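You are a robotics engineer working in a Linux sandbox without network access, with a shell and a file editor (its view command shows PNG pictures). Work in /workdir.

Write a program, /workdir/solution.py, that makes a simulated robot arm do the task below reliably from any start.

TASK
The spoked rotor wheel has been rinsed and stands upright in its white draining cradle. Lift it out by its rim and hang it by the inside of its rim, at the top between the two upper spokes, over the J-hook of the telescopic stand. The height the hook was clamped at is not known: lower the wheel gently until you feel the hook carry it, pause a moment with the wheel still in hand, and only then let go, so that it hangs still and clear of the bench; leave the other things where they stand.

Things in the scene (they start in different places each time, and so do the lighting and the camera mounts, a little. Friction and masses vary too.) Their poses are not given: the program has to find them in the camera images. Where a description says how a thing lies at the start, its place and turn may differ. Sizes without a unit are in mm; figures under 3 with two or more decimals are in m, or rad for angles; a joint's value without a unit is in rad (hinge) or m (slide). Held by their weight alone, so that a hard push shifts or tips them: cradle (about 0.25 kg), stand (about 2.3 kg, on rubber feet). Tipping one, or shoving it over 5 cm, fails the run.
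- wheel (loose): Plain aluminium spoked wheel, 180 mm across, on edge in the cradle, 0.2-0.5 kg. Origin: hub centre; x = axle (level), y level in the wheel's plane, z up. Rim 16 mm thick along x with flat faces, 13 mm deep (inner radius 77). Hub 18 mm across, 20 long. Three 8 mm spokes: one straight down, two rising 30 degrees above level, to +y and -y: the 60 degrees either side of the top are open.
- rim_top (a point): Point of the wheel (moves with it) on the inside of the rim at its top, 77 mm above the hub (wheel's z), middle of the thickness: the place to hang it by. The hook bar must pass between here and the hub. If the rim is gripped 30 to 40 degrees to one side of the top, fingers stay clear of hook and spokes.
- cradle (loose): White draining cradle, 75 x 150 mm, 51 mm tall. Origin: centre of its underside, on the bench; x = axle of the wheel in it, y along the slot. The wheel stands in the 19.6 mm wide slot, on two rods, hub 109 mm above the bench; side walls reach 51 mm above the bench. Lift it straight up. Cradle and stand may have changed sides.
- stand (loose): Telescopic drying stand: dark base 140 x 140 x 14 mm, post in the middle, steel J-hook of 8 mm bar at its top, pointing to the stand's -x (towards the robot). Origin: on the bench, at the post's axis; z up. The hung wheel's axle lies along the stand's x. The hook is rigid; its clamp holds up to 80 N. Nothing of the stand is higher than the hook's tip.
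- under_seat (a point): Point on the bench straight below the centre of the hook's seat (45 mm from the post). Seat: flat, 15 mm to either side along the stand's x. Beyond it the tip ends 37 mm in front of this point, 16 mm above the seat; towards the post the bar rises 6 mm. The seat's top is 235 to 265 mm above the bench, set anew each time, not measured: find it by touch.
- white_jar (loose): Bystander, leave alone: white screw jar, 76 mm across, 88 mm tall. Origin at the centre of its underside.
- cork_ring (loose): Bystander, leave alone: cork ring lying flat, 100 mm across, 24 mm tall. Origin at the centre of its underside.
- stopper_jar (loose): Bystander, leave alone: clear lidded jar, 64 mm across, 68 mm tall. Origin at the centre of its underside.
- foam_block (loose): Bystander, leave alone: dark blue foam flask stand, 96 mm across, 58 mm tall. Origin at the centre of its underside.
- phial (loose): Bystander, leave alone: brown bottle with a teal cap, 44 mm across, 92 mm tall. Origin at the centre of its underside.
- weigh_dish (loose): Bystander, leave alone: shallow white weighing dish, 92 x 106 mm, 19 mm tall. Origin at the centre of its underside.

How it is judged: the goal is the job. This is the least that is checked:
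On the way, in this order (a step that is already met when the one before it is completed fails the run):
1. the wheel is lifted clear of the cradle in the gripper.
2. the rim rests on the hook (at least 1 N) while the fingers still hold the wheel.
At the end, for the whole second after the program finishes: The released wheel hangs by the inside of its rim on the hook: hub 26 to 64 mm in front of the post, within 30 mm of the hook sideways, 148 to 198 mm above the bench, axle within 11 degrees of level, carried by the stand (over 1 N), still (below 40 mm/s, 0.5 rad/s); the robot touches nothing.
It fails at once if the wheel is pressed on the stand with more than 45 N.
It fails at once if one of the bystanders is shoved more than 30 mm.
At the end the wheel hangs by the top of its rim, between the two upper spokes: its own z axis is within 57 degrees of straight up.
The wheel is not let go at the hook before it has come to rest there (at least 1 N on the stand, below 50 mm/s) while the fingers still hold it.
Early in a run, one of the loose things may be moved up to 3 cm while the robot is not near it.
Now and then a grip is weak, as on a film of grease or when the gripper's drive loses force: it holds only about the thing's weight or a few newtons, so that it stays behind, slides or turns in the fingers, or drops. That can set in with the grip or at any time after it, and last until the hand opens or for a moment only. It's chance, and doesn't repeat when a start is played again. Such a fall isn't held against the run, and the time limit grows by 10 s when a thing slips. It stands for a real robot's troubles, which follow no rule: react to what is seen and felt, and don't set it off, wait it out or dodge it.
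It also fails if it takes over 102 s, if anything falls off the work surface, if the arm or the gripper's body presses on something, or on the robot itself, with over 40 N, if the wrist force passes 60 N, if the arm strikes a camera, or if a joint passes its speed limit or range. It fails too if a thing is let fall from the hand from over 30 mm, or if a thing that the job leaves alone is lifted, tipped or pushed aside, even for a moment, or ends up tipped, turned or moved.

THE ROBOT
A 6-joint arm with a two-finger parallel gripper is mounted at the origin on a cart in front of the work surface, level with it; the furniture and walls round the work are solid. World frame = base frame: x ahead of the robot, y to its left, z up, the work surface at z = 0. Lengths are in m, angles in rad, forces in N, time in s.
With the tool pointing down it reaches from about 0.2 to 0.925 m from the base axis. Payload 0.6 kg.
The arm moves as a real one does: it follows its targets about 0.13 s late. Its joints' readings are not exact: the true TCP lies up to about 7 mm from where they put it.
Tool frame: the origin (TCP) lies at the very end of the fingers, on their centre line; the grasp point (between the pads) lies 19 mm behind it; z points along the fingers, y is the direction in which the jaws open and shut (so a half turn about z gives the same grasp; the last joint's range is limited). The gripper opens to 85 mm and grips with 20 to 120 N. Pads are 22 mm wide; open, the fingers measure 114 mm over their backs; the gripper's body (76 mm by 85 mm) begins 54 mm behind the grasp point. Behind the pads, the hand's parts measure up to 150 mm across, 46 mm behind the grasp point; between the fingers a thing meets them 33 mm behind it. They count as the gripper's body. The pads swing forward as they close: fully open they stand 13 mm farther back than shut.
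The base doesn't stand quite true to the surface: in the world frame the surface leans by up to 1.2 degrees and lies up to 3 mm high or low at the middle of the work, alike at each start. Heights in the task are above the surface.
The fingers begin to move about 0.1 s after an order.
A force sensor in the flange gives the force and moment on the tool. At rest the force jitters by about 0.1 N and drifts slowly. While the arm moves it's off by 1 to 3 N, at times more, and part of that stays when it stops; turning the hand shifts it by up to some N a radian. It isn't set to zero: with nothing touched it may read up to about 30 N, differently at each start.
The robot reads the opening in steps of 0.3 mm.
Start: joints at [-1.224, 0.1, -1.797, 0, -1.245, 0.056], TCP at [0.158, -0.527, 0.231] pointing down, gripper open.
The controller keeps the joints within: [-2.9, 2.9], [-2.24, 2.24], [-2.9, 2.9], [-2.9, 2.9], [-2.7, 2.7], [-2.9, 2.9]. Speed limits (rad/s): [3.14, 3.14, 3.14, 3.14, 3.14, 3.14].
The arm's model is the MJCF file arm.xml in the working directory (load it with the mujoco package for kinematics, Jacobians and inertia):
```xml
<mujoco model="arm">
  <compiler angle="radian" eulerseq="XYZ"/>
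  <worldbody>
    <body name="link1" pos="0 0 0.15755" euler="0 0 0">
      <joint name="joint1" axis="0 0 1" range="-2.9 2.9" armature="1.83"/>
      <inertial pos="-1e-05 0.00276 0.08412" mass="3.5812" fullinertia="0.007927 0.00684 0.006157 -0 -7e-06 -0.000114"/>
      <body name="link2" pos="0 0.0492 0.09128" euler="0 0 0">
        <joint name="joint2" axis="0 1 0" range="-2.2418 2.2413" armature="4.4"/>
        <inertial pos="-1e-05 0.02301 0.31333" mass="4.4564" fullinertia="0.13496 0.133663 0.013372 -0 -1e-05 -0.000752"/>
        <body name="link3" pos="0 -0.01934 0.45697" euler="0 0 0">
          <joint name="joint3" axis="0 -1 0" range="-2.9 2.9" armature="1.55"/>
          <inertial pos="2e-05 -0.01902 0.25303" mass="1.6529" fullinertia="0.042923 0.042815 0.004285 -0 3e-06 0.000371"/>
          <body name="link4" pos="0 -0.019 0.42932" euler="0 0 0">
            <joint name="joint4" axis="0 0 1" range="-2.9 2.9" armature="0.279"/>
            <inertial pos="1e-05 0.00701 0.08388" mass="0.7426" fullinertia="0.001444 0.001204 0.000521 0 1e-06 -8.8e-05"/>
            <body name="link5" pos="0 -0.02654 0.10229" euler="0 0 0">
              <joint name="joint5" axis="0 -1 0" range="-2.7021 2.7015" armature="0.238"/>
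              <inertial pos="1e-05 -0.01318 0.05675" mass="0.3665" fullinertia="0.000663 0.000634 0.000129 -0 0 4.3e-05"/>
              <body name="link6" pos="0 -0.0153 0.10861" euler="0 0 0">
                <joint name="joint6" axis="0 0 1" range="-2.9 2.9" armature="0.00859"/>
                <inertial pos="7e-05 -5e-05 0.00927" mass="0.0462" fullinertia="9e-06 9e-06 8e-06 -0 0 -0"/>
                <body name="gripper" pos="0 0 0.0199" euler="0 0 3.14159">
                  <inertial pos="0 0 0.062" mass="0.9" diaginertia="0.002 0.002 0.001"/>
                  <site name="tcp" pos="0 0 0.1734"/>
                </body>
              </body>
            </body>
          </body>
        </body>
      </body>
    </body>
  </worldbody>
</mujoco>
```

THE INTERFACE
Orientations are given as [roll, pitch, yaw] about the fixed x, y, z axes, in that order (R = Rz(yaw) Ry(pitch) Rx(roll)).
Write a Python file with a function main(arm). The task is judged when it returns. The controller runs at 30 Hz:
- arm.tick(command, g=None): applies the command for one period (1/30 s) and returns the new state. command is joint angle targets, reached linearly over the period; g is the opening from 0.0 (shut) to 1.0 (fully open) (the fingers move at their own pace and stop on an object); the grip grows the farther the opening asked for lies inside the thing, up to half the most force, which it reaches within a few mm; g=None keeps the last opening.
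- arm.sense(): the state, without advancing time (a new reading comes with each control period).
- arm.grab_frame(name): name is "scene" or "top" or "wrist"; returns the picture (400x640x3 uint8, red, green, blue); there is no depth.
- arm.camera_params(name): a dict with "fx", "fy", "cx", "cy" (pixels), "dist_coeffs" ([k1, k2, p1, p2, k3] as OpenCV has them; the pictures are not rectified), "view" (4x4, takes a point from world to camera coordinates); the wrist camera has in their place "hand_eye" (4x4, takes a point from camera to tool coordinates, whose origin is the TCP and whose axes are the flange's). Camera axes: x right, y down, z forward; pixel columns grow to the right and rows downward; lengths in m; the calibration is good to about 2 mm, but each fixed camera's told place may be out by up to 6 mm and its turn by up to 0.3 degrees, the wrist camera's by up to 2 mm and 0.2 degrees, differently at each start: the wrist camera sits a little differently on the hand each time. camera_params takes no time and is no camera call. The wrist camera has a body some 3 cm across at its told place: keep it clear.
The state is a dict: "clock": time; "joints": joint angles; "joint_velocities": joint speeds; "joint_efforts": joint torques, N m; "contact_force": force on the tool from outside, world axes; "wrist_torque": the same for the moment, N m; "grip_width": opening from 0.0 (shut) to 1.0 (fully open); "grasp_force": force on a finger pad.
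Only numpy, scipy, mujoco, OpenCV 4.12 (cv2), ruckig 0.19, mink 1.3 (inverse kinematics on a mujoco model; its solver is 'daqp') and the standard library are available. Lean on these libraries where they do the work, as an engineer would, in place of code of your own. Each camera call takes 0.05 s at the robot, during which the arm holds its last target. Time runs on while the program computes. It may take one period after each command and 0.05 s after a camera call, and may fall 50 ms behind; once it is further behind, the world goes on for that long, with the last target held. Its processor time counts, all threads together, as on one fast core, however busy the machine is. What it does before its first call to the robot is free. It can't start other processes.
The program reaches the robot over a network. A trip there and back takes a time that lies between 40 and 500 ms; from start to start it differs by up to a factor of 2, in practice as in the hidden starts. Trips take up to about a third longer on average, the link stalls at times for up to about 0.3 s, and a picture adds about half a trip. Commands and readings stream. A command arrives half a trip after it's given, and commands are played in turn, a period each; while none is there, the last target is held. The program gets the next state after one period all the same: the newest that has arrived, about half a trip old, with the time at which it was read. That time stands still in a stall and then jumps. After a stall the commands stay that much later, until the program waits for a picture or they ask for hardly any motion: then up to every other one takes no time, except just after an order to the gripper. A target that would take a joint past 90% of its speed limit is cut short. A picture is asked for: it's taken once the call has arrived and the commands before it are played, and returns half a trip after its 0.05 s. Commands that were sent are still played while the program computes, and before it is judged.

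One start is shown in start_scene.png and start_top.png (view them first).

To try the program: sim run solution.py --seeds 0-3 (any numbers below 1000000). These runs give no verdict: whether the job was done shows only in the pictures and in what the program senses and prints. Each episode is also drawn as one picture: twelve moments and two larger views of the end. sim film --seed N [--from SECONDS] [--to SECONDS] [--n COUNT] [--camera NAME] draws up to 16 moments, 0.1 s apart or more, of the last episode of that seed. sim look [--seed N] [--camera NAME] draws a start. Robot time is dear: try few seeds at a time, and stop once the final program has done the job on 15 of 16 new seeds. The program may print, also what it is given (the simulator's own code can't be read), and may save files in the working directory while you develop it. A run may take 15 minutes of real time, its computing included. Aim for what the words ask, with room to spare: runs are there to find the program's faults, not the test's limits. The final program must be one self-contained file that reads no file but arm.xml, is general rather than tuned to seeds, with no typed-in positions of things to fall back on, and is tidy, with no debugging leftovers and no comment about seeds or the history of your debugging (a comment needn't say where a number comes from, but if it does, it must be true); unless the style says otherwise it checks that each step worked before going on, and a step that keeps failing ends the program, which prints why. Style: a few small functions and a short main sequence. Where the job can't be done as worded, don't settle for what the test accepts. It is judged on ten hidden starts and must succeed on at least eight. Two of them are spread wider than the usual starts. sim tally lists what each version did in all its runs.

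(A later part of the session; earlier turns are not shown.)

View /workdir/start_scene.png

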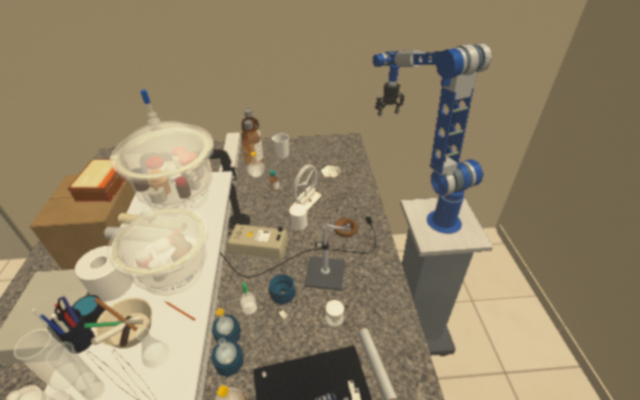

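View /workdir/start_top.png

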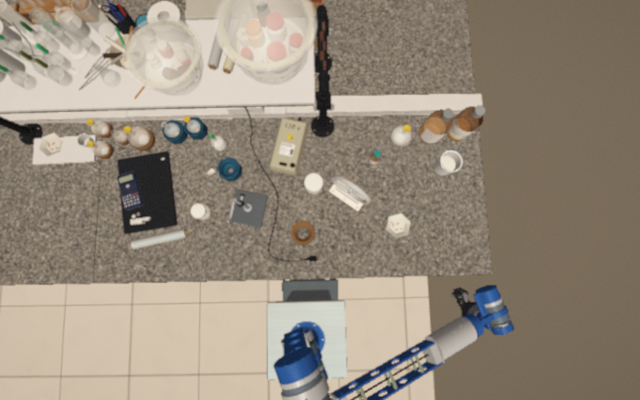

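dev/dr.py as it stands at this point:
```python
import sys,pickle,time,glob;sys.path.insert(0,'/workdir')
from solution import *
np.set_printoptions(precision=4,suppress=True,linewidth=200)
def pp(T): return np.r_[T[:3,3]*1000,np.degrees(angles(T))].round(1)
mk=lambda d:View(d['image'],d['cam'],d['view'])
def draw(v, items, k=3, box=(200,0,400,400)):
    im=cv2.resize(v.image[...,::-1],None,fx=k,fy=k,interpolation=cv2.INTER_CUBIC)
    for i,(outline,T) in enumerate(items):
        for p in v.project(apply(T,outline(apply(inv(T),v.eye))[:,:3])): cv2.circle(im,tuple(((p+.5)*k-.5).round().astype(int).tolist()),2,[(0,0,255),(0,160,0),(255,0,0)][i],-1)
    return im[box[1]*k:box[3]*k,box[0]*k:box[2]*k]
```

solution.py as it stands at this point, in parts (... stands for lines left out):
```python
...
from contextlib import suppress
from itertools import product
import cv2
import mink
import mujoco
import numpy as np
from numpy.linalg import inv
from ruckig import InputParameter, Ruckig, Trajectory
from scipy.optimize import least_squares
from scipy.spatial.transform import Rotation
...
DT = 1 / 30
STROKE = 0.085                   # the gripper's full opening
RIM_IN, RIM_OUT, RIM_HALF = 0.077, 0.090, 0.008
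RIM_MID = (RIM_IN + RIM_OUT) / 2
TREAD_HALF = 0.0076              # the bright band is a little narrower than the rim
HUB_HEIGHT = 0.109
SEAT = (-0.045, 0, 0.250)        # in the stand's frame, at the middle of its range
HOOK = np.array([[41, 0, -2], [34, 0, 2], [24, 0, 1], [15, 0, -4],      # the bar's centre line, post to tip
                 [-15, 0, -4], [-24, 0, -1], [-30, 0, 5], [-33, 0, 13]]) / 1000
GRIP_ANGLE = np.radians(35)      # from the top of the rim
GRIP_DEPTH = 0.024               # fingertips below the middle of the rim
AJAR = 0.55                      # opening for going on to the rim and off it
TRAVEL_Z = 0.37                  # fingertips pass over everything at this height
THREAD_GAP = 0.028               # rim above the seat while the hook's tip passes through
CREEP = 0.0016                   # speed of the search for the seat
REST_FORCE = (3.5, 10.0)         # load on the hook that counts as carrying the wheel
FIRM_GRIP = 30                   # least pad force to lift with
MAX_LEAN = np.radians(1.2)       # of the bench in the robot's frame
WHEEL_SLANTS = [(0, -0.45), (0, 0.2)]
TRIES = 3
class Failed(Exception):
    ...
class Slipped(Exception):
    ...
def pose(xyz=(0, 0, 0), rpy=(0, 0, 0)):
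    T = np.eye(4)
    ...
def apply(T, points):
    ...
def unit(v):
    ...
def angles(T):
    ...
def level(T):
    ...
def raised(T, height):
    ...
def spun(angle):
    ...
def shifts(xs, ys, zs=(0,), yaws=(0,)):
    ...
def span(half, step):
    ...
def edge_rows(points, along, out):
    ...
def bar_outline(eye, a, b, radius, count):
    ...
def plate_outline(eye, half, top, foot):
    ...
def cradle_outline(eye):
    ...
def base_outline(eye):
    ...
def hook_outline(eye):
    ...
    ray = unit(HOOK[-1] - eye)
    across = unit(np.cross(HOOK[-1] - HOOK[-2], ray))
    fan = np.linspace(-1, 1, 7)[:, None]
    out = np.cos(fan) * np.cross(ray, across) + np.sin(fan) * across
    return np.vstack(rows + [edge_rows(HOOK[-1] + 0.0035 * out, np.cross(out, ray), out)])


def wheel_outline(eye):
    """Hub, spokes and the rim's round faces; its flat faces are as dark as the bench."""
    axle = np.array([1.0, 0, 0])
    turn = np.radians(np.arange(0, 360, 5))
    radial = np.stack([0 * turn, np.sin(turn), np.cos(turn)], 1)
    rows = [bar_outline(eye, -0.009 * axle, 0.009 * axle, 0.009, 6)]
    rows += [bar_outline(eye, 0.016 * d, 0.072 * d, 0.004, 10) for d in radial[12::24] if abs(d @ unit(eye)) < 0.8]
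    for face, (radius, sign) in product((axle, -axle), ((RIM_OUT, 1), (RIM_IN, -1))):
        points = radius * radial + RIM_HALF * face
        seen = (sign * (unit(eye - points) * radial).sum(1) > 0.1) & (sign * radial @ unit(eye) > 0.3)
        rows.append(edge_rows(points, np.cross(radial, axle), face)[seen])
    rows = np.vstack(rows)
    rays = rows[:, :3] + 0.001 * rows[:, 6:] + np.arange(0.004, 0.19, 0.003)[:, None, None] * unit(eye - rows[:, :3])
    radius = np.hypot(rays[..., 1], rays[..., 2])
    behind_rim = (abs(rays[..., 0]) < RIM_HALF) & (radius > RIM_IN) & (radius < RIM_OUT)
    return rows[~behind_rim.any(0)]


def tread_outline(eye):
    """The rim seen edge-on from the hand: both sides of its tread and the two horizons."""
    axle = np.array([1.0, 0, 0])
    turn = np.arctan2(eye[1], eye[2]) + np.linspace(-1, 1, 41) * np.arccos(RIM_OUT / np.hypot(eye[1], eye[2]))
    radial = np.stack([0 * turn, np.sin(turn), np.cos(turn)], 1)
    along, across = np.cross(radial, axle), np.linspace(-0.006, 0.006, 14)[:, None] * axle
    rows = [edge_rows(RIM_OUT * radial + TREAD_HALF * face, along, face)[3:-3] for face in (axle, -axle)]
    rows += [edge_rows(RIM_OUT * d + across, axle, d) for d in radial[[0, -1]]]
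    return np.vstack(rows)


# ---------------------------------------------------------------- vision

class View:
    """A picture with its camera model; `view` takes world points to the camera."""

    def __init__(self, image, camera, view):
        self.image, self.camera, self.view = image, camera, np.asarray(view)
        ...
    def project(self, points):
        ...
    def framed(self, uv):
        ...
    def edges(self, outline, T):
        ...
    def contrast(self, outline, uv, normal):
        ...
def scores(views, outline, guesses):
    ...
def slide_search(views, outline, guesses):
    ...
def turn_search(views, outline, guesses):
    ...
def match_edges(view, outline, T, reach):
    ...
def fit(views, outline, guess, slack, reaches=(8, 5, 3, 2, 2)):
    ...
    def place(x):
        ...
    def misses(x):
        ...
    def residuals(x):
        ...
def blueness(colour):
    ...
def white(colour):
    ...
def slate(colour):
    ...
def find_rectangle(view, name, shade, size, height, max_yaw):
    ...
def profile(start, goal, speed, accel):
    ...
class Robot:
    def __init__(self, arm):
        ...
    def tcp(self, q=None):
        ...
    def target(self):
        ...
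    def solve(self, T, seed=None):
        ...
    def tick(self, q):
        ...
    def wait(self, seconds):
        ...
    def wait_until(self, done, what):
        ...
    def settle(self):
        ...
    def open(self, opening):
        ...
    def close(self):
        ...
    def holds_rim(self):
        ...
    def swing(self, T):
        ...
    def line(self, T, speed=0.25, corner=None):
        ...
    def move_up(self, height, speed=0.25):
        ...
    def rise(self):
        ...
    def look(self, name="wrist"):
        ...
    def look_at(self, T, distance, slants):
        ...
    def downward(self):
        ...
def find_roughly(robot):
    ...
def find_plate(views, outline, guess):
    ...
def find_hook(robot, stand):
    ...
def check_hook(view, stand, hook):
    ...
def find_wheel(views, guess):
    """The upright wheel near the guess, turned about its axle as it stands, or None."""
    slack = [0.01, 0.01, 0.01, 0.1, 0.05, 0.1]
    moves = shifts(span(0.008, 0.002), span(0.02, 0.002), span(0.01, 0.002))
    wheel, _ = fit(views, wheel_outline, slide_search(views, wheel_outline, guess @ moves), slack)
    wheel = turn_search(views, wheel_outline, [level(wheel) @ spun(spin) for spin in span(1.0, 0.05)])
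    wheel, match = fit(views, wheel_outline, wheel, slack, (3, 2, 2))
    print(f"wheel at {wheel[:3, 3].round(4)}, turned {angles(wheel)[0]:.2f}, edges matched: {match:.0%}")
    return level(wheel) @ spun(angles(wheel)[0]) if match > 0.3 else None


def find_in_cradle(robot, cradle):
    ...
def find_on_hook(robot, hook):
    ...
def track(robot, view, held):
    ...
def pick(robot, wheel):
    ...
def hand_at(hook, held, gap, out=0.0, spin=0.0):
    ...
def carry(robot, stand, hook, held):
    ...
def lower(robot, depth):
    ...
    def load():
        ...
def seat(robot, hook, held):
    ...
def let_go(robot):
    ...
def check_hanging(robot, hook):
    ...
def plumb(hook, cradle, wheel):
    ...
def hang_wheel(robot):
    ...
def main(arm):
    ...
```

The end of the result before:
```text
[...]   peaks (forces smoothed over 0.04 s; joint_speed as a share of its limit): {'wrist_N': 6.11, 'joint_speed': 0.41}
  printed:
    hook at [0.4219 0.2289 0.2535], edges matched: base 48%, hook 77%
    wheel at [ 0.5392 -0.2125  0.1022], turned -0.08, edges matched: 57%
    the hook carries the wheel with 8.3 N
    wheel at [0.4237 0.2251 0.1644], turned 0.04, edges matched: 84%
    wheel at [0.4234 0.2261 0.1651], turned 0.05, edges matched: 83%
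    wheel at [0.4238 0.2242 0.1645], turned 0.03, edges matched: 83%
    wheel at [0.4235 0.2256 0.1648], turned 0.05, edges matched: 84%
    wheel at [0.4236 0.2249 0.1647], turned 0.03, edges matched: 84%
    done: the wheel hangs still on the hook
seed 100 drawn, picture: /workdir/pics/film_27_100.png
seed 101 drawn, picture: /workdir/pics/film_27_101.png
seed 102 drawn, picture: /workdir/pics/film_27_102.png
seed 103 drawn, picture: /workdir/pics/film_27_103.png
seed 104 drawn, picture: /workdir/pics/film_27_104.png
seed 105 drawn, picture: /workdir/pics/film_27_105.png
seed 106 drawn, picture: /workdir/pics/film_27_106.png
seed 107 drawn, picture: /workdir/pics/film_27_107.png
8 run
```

```bash
cd /workdir; sim run solution.py --seeds 108-115 | tee dev/out2.txt | grep -v drawn; python - <<'E'
import cv2,glob,numpy as np
ims=[cv2.imread(glob.glob(f'/workdir/pics/film_*_{s}.png')[-1])[675:] for s in range(100,116)]
ims=[cv2.resize(np.hstack([i[:,100:500],i[150:400,700:1150].repeat(1,0) if 0 else cv2.resize(i[130:380,720:1120],(720,450))]),None,fx=.45,fy=.45,interpolation=cv2.INTER_AREA) for i in ims]
cv2.imwrite('/workdir/m.png',np.vstack([np.hstack(ims[i:i+4]) for i in range(0,16,4)]))
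E
```

View /workdir/m.png

```text
seed 108: ran (45.48 s, 3.91 s of it while the program computed)
  peaks (forces smoothed over 0.04 s; joint_speed as a share of its limit): {'wrist_N': 5.61, 'joint_speed': 0.4}
  printed:
    hook at [ 0.5215 -0.3448  0.2391], edges matched: base 47%, hook 54%
    wheel at [0.5965 0.2213 0.0954], turned -0.03, edges matched: 54%
    the hook carries the wheel with 9.6 N
    wheel at [ 0.5242 -0.3434  0.1528], turned -0.00, edges matched: 78%
    wheel at [ 0.5241 -0.3436  0.1531], turned 0.00, edges matched: 76%
    wheel at [ 0.524  -0.3432  0.1531], turned 0.01, edges matched: 78%
    done: the wheel hangs still on the hook
seed 109: ran (51.76 s, 3.42 s of it while the program computed)
  peaks (forces smoothed over 0.04 s; joint_speed as a share of its limit): {'wrist_N': 5.95, 'joint_speed': 0.39}
  printed:
    hook at [0.4958 0.3033 0.233 ], edges matched: base 0%, hook 3%
    hook at [0.4958 0.3031 0.2325], edges matched: base 55%, hook 61%
    wheel at [ 0.5648 -0.1885  0.1039], turned -0.05, edges matched: 58%
    the hook carries the wheel with 8.9 N
    wheel at [0.4971 0.3004 0.1454], turned 0.03, edges matched: 94%
    wheel at [0.4969 0.2994 0.1468], turned 0.00, edges matched: 92%
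    wheel at [0.4969 0.2987 0.1466], turned -0.00, edges matched: 92%
    wheel at [0.497  0.2999 0.1465], turned 0.01, edges matched: 94%
    done: the wheel hangs still on the hook
seed 110: ran (60.26 s, 4.72 s of it while the program computed)
  peaks (forces smoothed over 0.04 s; joint_speed as a share of its limit): {'wrist_N': 5.89, 'joint_speed': 0.39}
  printed:
    hook at [ 0.4886 -0.1183  0.2585], edges matched: base 75%, hook 54%
    wheel at [0.5912 0.304  0.0951], turned -0.06, edges matched: 48%
    trying again: the fingers have no firm hold of the rim
    wheel at [0.5909 0.3044 0.0941], turned -0.08, edges matched: 56%
    wheel at [0.5912 0.3049 0.095 ], turned -0.09, edges matched: 52%
    the hook carries the wheel with 8.1 N
    wheel at [ 0.49   -0.1192  0.1746], turned 0.05, edges matched: 76%
    wheel at [ 0.4902 -0.1204  0.1751], turned 0.03, edges matched: 79%
    wheel at [ 0.4902 -0.1201  0.175 ], turned 0.04, edges matched: 78%
    done: the wheel hangs still on the hook
seed 111: ran (45.93 s, 2.65 s of it while the program computed)
  peaks (forces smoothed over 0.04 s; joint_speed as a share of its limit): {'wrist_N': 6.61, 'joint_speed': 0.42}
  printed:
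    hook at [ 0.5092 -0.1452  0.2552], edges matched: base 58%, hook 49%
    wheel at [0.559  0.2897 0.0928], turned -0.00, edges matched: 43%
    the hook carries the wheel with 8.3 N
    wheel at [ 0.5097 -0.147   0.1689], turned -0.04, edges matched: 54%
    wheel at [ 0.5095 -0.148   0.1697], turned -0.05, edges matched: 53%
    wheel at [ 0.5097 -0.1478  0.1693], turned -0.05, edges matched: 52%
    done: the wheel hangs still on the hook
seed 112: ran (53.05 s, 3.62 s of it while the program computed)
  peaks (forces smoothed over 0.04 s; joint_speed as a share of its limit): {'wrist_N': 6.03, 'joint_speed': 0.42}
  printed:
    hook at [0.5552 0.3497 0.2439], edges matched: base 55%, hook 4%
    hook at [0.555  0.3493 0.242 ], edges matched: base 62%, hook 89%
    wheel at [ 0.4832 -0.1529  0.1032], turned -0.06, edges matched: 59%
    the hook carries the wheel with 8.9 N
    wheel at [0.5555 0.3464 0.1573], turned 0.03, edges matched: 89%
    wheel at [0.555  0.3446 0.1575], turned 0.00, edges matched: 89%
    wheel at [0.5553 0.346  0.1578], turned 0.02, edges matched: 88%
    wheel at [0.5551 0.3452 0.1575], turned 0.01, edges matched: 89%
    done: the wheel hangs still on the hook
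seed 113: ran (43.55 s, 3.26 s of it while the program computed)
  peaks (forces smoothed over 0.04 s; joint_speed as a share of its limit): {'wrist_N': 5.65, 'joint_speed': 0.42}
  printed:
    hook at [ 0.5441 -0.2572  0.2552], edges matched: base 42%, hook 80%
    wheel at [0.6074 0.2701 0.0936], turned 0.04, edges matched: 66%
    the hook carries the wheel with 8.5 N
    wheel at [ 0.5449 -0.2553  0.1682], turned -0.05, edges matched: 95%
    wheel at [ 0.5449 -0.2573  0.1688], turned -0.07, edges matched: 92%
    wheel at [ 0.545  -0.2567  0.1686], turned -0.07, edges matched: 92%
    wheel at [ 0.545  -0.2564  0.1685], turned -0.06, edges matched: 93%
    done: the wheel hangs still on the hook
seed 114: ran (59.18 s, 3.92 s of it while the program computed)
  peaks (forces smoothed over 0.04 s; joint_speed as a share of its limit): {'wrist_N': 5.73, 'joint_speed': 0.41}
  printed:
    hook at [0.5073 0.2332 0.2537], edges matched: base 62%, hook 68%
    wheel at [ 0.5714 -0.1102  0.101 ], turned 1.05, edges matched: 43%
    the wheel has slipped 7 mm and turned -0.10 in the fingers
    trying again: the grip is too weak to lift the wheel
    wheel at [ 0.57   -0.1095  0.1007], turned -0.15, edges matched: 57%
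    the hook carries the wheel with 8.4 N
    wheel at [0.5087 0.2294 0.1649], turned 0.04, edges matched: 90%
    wheel at [0.5087 0.23   0.1656], turned 0.04, edges matched: 89%
    wheel at [0.5086 0.2289 0.1654], turned 0.03, edges matched: 91%
    done: the wheel hangs still on the hook
seed 115: ran (53.98 s, 3.63 s of it while the program computed)
  peaks (forces smoothed over 0.04 s; joint_speed as a share of its limit): {'wrist_N': 5.83, 'joint_speed': 0.39}
  printed:
    hook at [0.527  0.2103 0.253 ], edges matched: base 47%, hook 49%
    wheel at [ 0.5888 -0.2657  0.1028], turned 0.06, edges matched: 59%
    the hook carries the wheel with 10.0 N
    wheel at [0.5293 0.2103 0.1637], turned -0.09, edges matched: 84%
    wheel at [0.5294 0.2107 0.1642], turned -0.09, edges matched: 82%
    wheel at [0.5293 0.2107 0.1644], turned -0.09, edges matched: 84%
    done: the wheel hangs still on the hook
8 run
```

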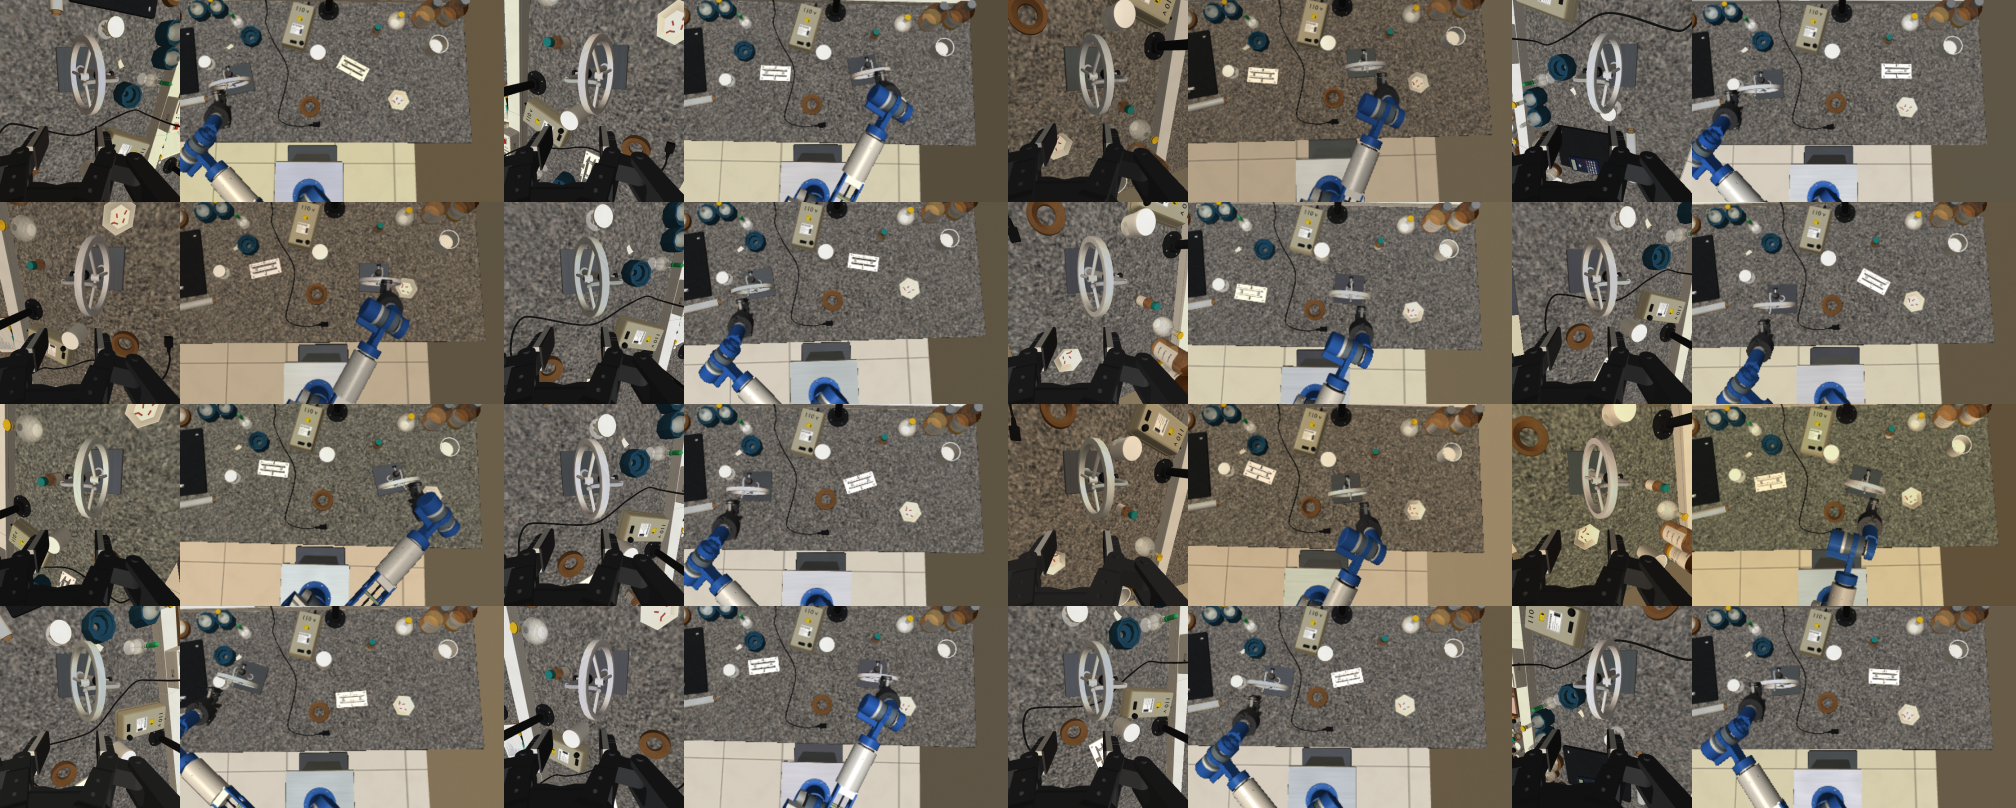

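```bash
cd /workdir; (cat solution.py dev/rec.py; echo '
def pick(*a): raise Failed("survey only")
def find_hook(r,s): return s,s
') > dev/sv.py; sim run dev/sv.py --seeds 114 | grep -E "wheel at|pkl"
cat > dev/t11.py <<'E'
from dr import *
import os
sets=[]
for f in sorted(glob.glob('dev/r_*.pkl'),key=os.path.getmtime):
    log,pics=pickle.load(open(f,'rb'));V=[mk(p[1]) for p in pics]
    C=find_rectangle(V[0], "cradle", white, (0.09, 0.165), 0.04, 1.47)
    for i in range(1,len(V)-1):
        Z=[apply(inv(C),v.eye) for v in V[i:i+2]]
        if Z[0][0]<-.08 and Z[1][0]>.0 and all(np.hypot(*z[:2])<.22 and z[2]>.37 for z in Z): sets.append((f,i,V[i:i+2],C))
pickle.dump([(f,i,[dict(image=v.image,cam=v.camera,view=v.view) for v in vs],C) for f,i,vs,C in sets],open('dev/sets.pk','wb'))
ims=[]
for f,i,vs,C in sets:
    C,q=find_plate(vs,cradle_outline,C);print(f,i,round(q,2),end=' ');W=find_wheel(vs,raised(C,.109))
    c=vs[0].project(W[:3,3]).astype(int);d=vs[1].project(W[:3,3]).astype(int)
    ims.append(np.hstack([draw(v,[(wheel_outline,W)],box=(p[0]-70,max(p[1]-110,0),p[0]+70,max(p[1]-110,0)+220)) for v,p in zip(vs,(c,d))]))
cv2.imwrite('m.png',np.hstack(ims[-1:]+ims[6:7]))
E
python dev/t11.py
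```

View /workdir/m.png

```text
    wheel at [ 0.5715 -0.1102  0.101 ], turned 1.05, edges matched: 44%
    /workdir/dev/r_26398086.pkl
dev/r_23835762.pkl 4 0.45 wheel at [0.533  0.2552 0.0962], turned -0.05, edges matched: 62%
dev/r_23836156.pkl 4 0.69 wheel at [ 0.6547 -0.2821  0.1026], turned 0.00, edges matched: 59%
dev/r_23839753.pkl 4 0.47 wheel at [0.5431 0.2363 0.0968], turned 0.00, edges matched: 61%
dev/r_23840566.pkl 4 0.59 wheel at [0.5852 0.3216 0.0946], turned -0.06, edges matched: 60%
dev/r_23961899.pkl 4 0.75 wheel at [ 0.4357 -0.1571  0.1049], turned 0.01, edges matched: 65%
dev/r_23983158.pkl 4 0.56 wheel at [0.5237 0.3333 0.0935], turned -0.02, edges matched: 44%
dev/r_24408130.pkl 4 0.55 wheel at [ 0.4556 -0.1346  0.1039], turned -0.08, edges matched: 57%
dev/r_24619766.pkl 4 0.39 wheel at [0.6301 0.2848 0.0943], turned 0.04, edges matched: 48%
dev/r_24619766.pkl 9 0.45 wheel at [0.6306 0.2852 0.0935], turned -0.46, edges matched: 45%
dev/r_24767761.pkl 4 0.53 wheel at [ 0.4556 -0.1345  0.1039], turned -0.07, edges matched: 54%
dev/r_24936694.pkl 7 0.39 wheel at [0.559  0.3043 0.0953], turned 0.02, edges matched: 55%
dev/r_25120781.pkl 4 0.53 wheel at [ 0.6139 -0.2979  0.1034], turned -0.04, edges matched: 62%
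dev/r_25236189.pkl 4 0.36 wheel at [0.582  0.2698 0.0939], turned -0.01, edges matched: 62%
dev/r_26398086.pkl 1 0.5 wheel at [ 0.5715 -0.1102  0.101 ], turned 1.05, edges matched: 44%
```

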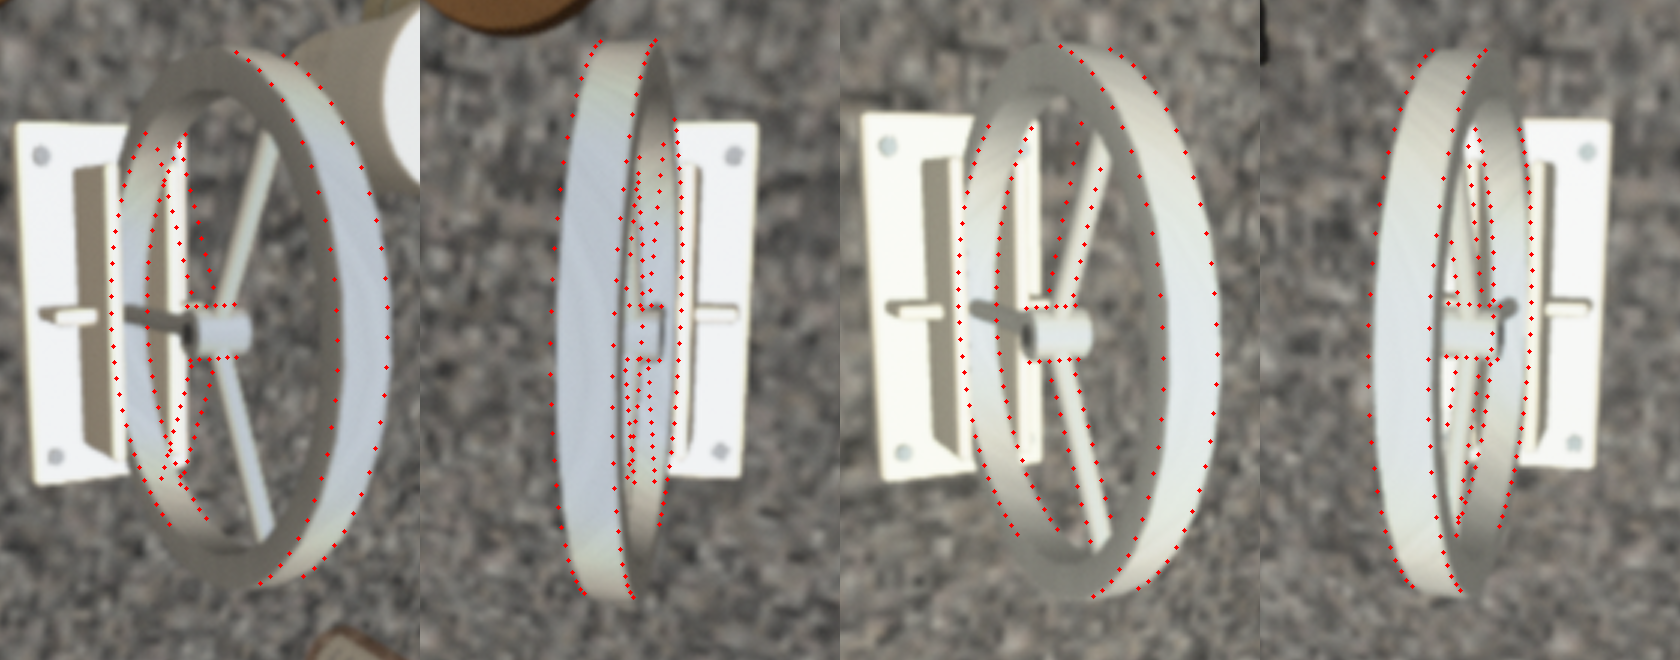

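```bash
cd /workdir; cp solution.py dev/v1.py; python - <<'E'
s=open('solution.py').read()
a=s.index("def wheel_outline");b=s.index("def tread_outline");c=s.index("# ---------------------------------------------------------------- vision")
s=s[:a]+s[b:c].replace("The rim seen edge-on from the hand: both sides of its tread and the two horizons.","The rim's bright tread, both its sides and its two horizons; the flat faces are as dark as the bench.")+'''def wheel_outline(eye):
    """The tread's sides, the hub and those spokes that face the camera, where the rim does not hide them."""
    axle = np.array([1.0, 0, 0])
    spokes = [spun(np.radians(angle))[:3, 2] for angle in (-60, 60, 180)]
    rows = [bar_outline(eye, -0.009 * axle, 0.009 * axle, 0.0085, 6)]
    rows += [bar_outline(eye, 0.016 * d, 0.072 * d, 0.0037, 12) for d in spokes if abs(d @ unit(eye)) < 0.8]
    rows = np.vstack(rows)
    rays = rows[:, :3] + np.arange(0, 0.1, 0.003)[:, None, None] * unit(eye - rows[:, :3])
    behind_rim = (abs(rays[..., 0]) < RIM_HALF) & (np.hypot(rays[..., 1], rays[..., 2]) > RIM_IN)
    tread = tread_outline(eye)
    return np.vstack([rows[~behind_rim.any(0)], tread[abs(tread[:, 6]) > 0.5]])


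'''+s[c:]
s=s.replace("slack = [0.01, 0.01, 0.01, 0.1, 0.05, 0.1]","slack = [0.01, 0.01, 0.01, 0.1, 0.01, 0.1]")
open('solution.py','w').write(s)
E
cat > dev/t12.py <<'E'
from dr import *
import solution as S
ims=[];sp=span(1.0,.1)
for f,i,vs,C in pickle.load(open('dev/sets.pk','rb')):
    vs=[mk(v) for v in vs];C,q=find_plate(vs,cradle_outline,C);W=find_wheel(vs,raised(C,.109))
    sc=np.array([scores(vs,wheel_outline,(level(W)@spun(a))[None])[0]-scores(vs,tread_outline,level(W)[None])[0] for a in sp])
    print('   ',round(q,2),pp(inv(C)@W)[:3],(sc-sc.min()).round().astype(int))
    ims.append(np.hstack([draw(v,[(wheel_outline,W)],box=(p[0]-70,max(p[1]-110,0),p[0]+70,max(p[1]-110,0)+220)) for v,p in zip(vs,[v.project(W[:3,3]).astype(int) for v in vs])]))
cv2.imwrite('m.png',np.hstack(ims[-1:]+ims[8:9]))
E
python dev/t12.py
```

View /workdir/m.png

```text
wheel at [0.5347 0.255  0.0961], turned 0.02, edges matched: 67%
    0.45 [  2.    0.5 104.9] [36 34 31 25  9  6  0  3 18 45 65 57 24  2 10  8 12 14 18 26 35]
wheel at [ 0.6558 -0.2822  0.1026], turned -0.04, edges matched: 66%
    0.69 [  2.5   1.8 105. ] [27 20 19 22 20 26 21 14 29 59 70 47 18  0  0 12 19 23 23 27 30]
wheel at [0.5442 0.2362 0.0966], turned 0.02, edges matched: 69%
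    0.47 [  2.8   0.6 104.9] [28 23 18 18 13  7  0  3 21 51 69 49 24 22 22 19  8 11 16 22 29]
wheel at [0.5867 0.3209 0.0946], turned 0.02, edges matched: 65%
    0.59 [  2.1   1.5 103.7] [20 19 19 19 10  9  4  0 11 41 57 46 18  3  5  8  6  8 10 17 20]
wheel at [ 0.4367 -0.1573  0.1049], turned -0.04, edges matched: 69%
    0.75 [  2.3   1.1 105.7] [27 22 17 16 11 12 18 21 31 55 76 53 21  0  8 14 18 18 18 19 25]
wheel at [0.5243 0.3337 0.0936], turned -0.02, edges matched: 59%
    0.56 [  2.5   1.6 105.5] [16 11  9 11 12 11 10  9 29 48 56 43 13  0  8 18 16  6  3 13 19]
wheel at [ 0.4569 -0.1348  0.104 ], turned -0.02, edges matched: 62%
    0.55 [  2.7   0.9 105.3] [22 17 11  8  0  5 12 20 44 68 71 49 28  7  7  7  8  9 11 13 19]
wheel at [0.6312 0.2844 0.0944], turned 0.01, edges matched: 66%
    0.39 [  3.    1.4 102.1] [23 14  8  2  1  3  4  0  1 21 44 36 15  3  4 13  8  3  3 11 19]
wheel at [0.6306 0.2852 0.0936], turned -0.48, edges matched: 60%
    0.45 [  2.    2.6 103.4] [17 17 12  4 30 40 38 33 26 20 13 13 13 12 16 13  7  1  0  7 13]
wheel at [ 0.4568 -0.1348  0.104 ], turned -0.02, edges matched: 64%
    0.53 [  2.7   0.7 105.3] [22 17 12  9  0  5 12 22 45 70 72 48 28  7  7  7  7  9 11 13 19]
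wheel at [0.5604 0.3044 0.0954], turned -0.01, edges matched: 65%
    0.39 [  2.5   2.8 105.6] [19 15 12 10 10  9 13 21 33 54 65 48 22 11  8  4  1  0 18 27 27]
wheel at [ 0.6143 -0.2981  0.1034], turned -0.05, edges matched: 72%
    0.53 [  0.9   1.9 106. ] [16 10 10  8  0 13 15 24 39 57 64 43 27 14 14 13  4  4  8 17 19]
wheel at [0.583  0.2698 0.094 ], turned 0.00, edges matched: 77%
    0.36 [  1.8   2.5 107.3] [23 16 11  3  0 15 17 20 27 53 70 54 23 11 18 11  4  3  7 16 22]
wheel at [ 0.5731 -0.1103  0.1014], turned -0.01, edges matched: 72%
    0.5 [  3.4   0.4 105. ] [24 20 12 12 11  7  1  0  7 31 46 28  2  4 11 11 20 20 17 15 19]
```

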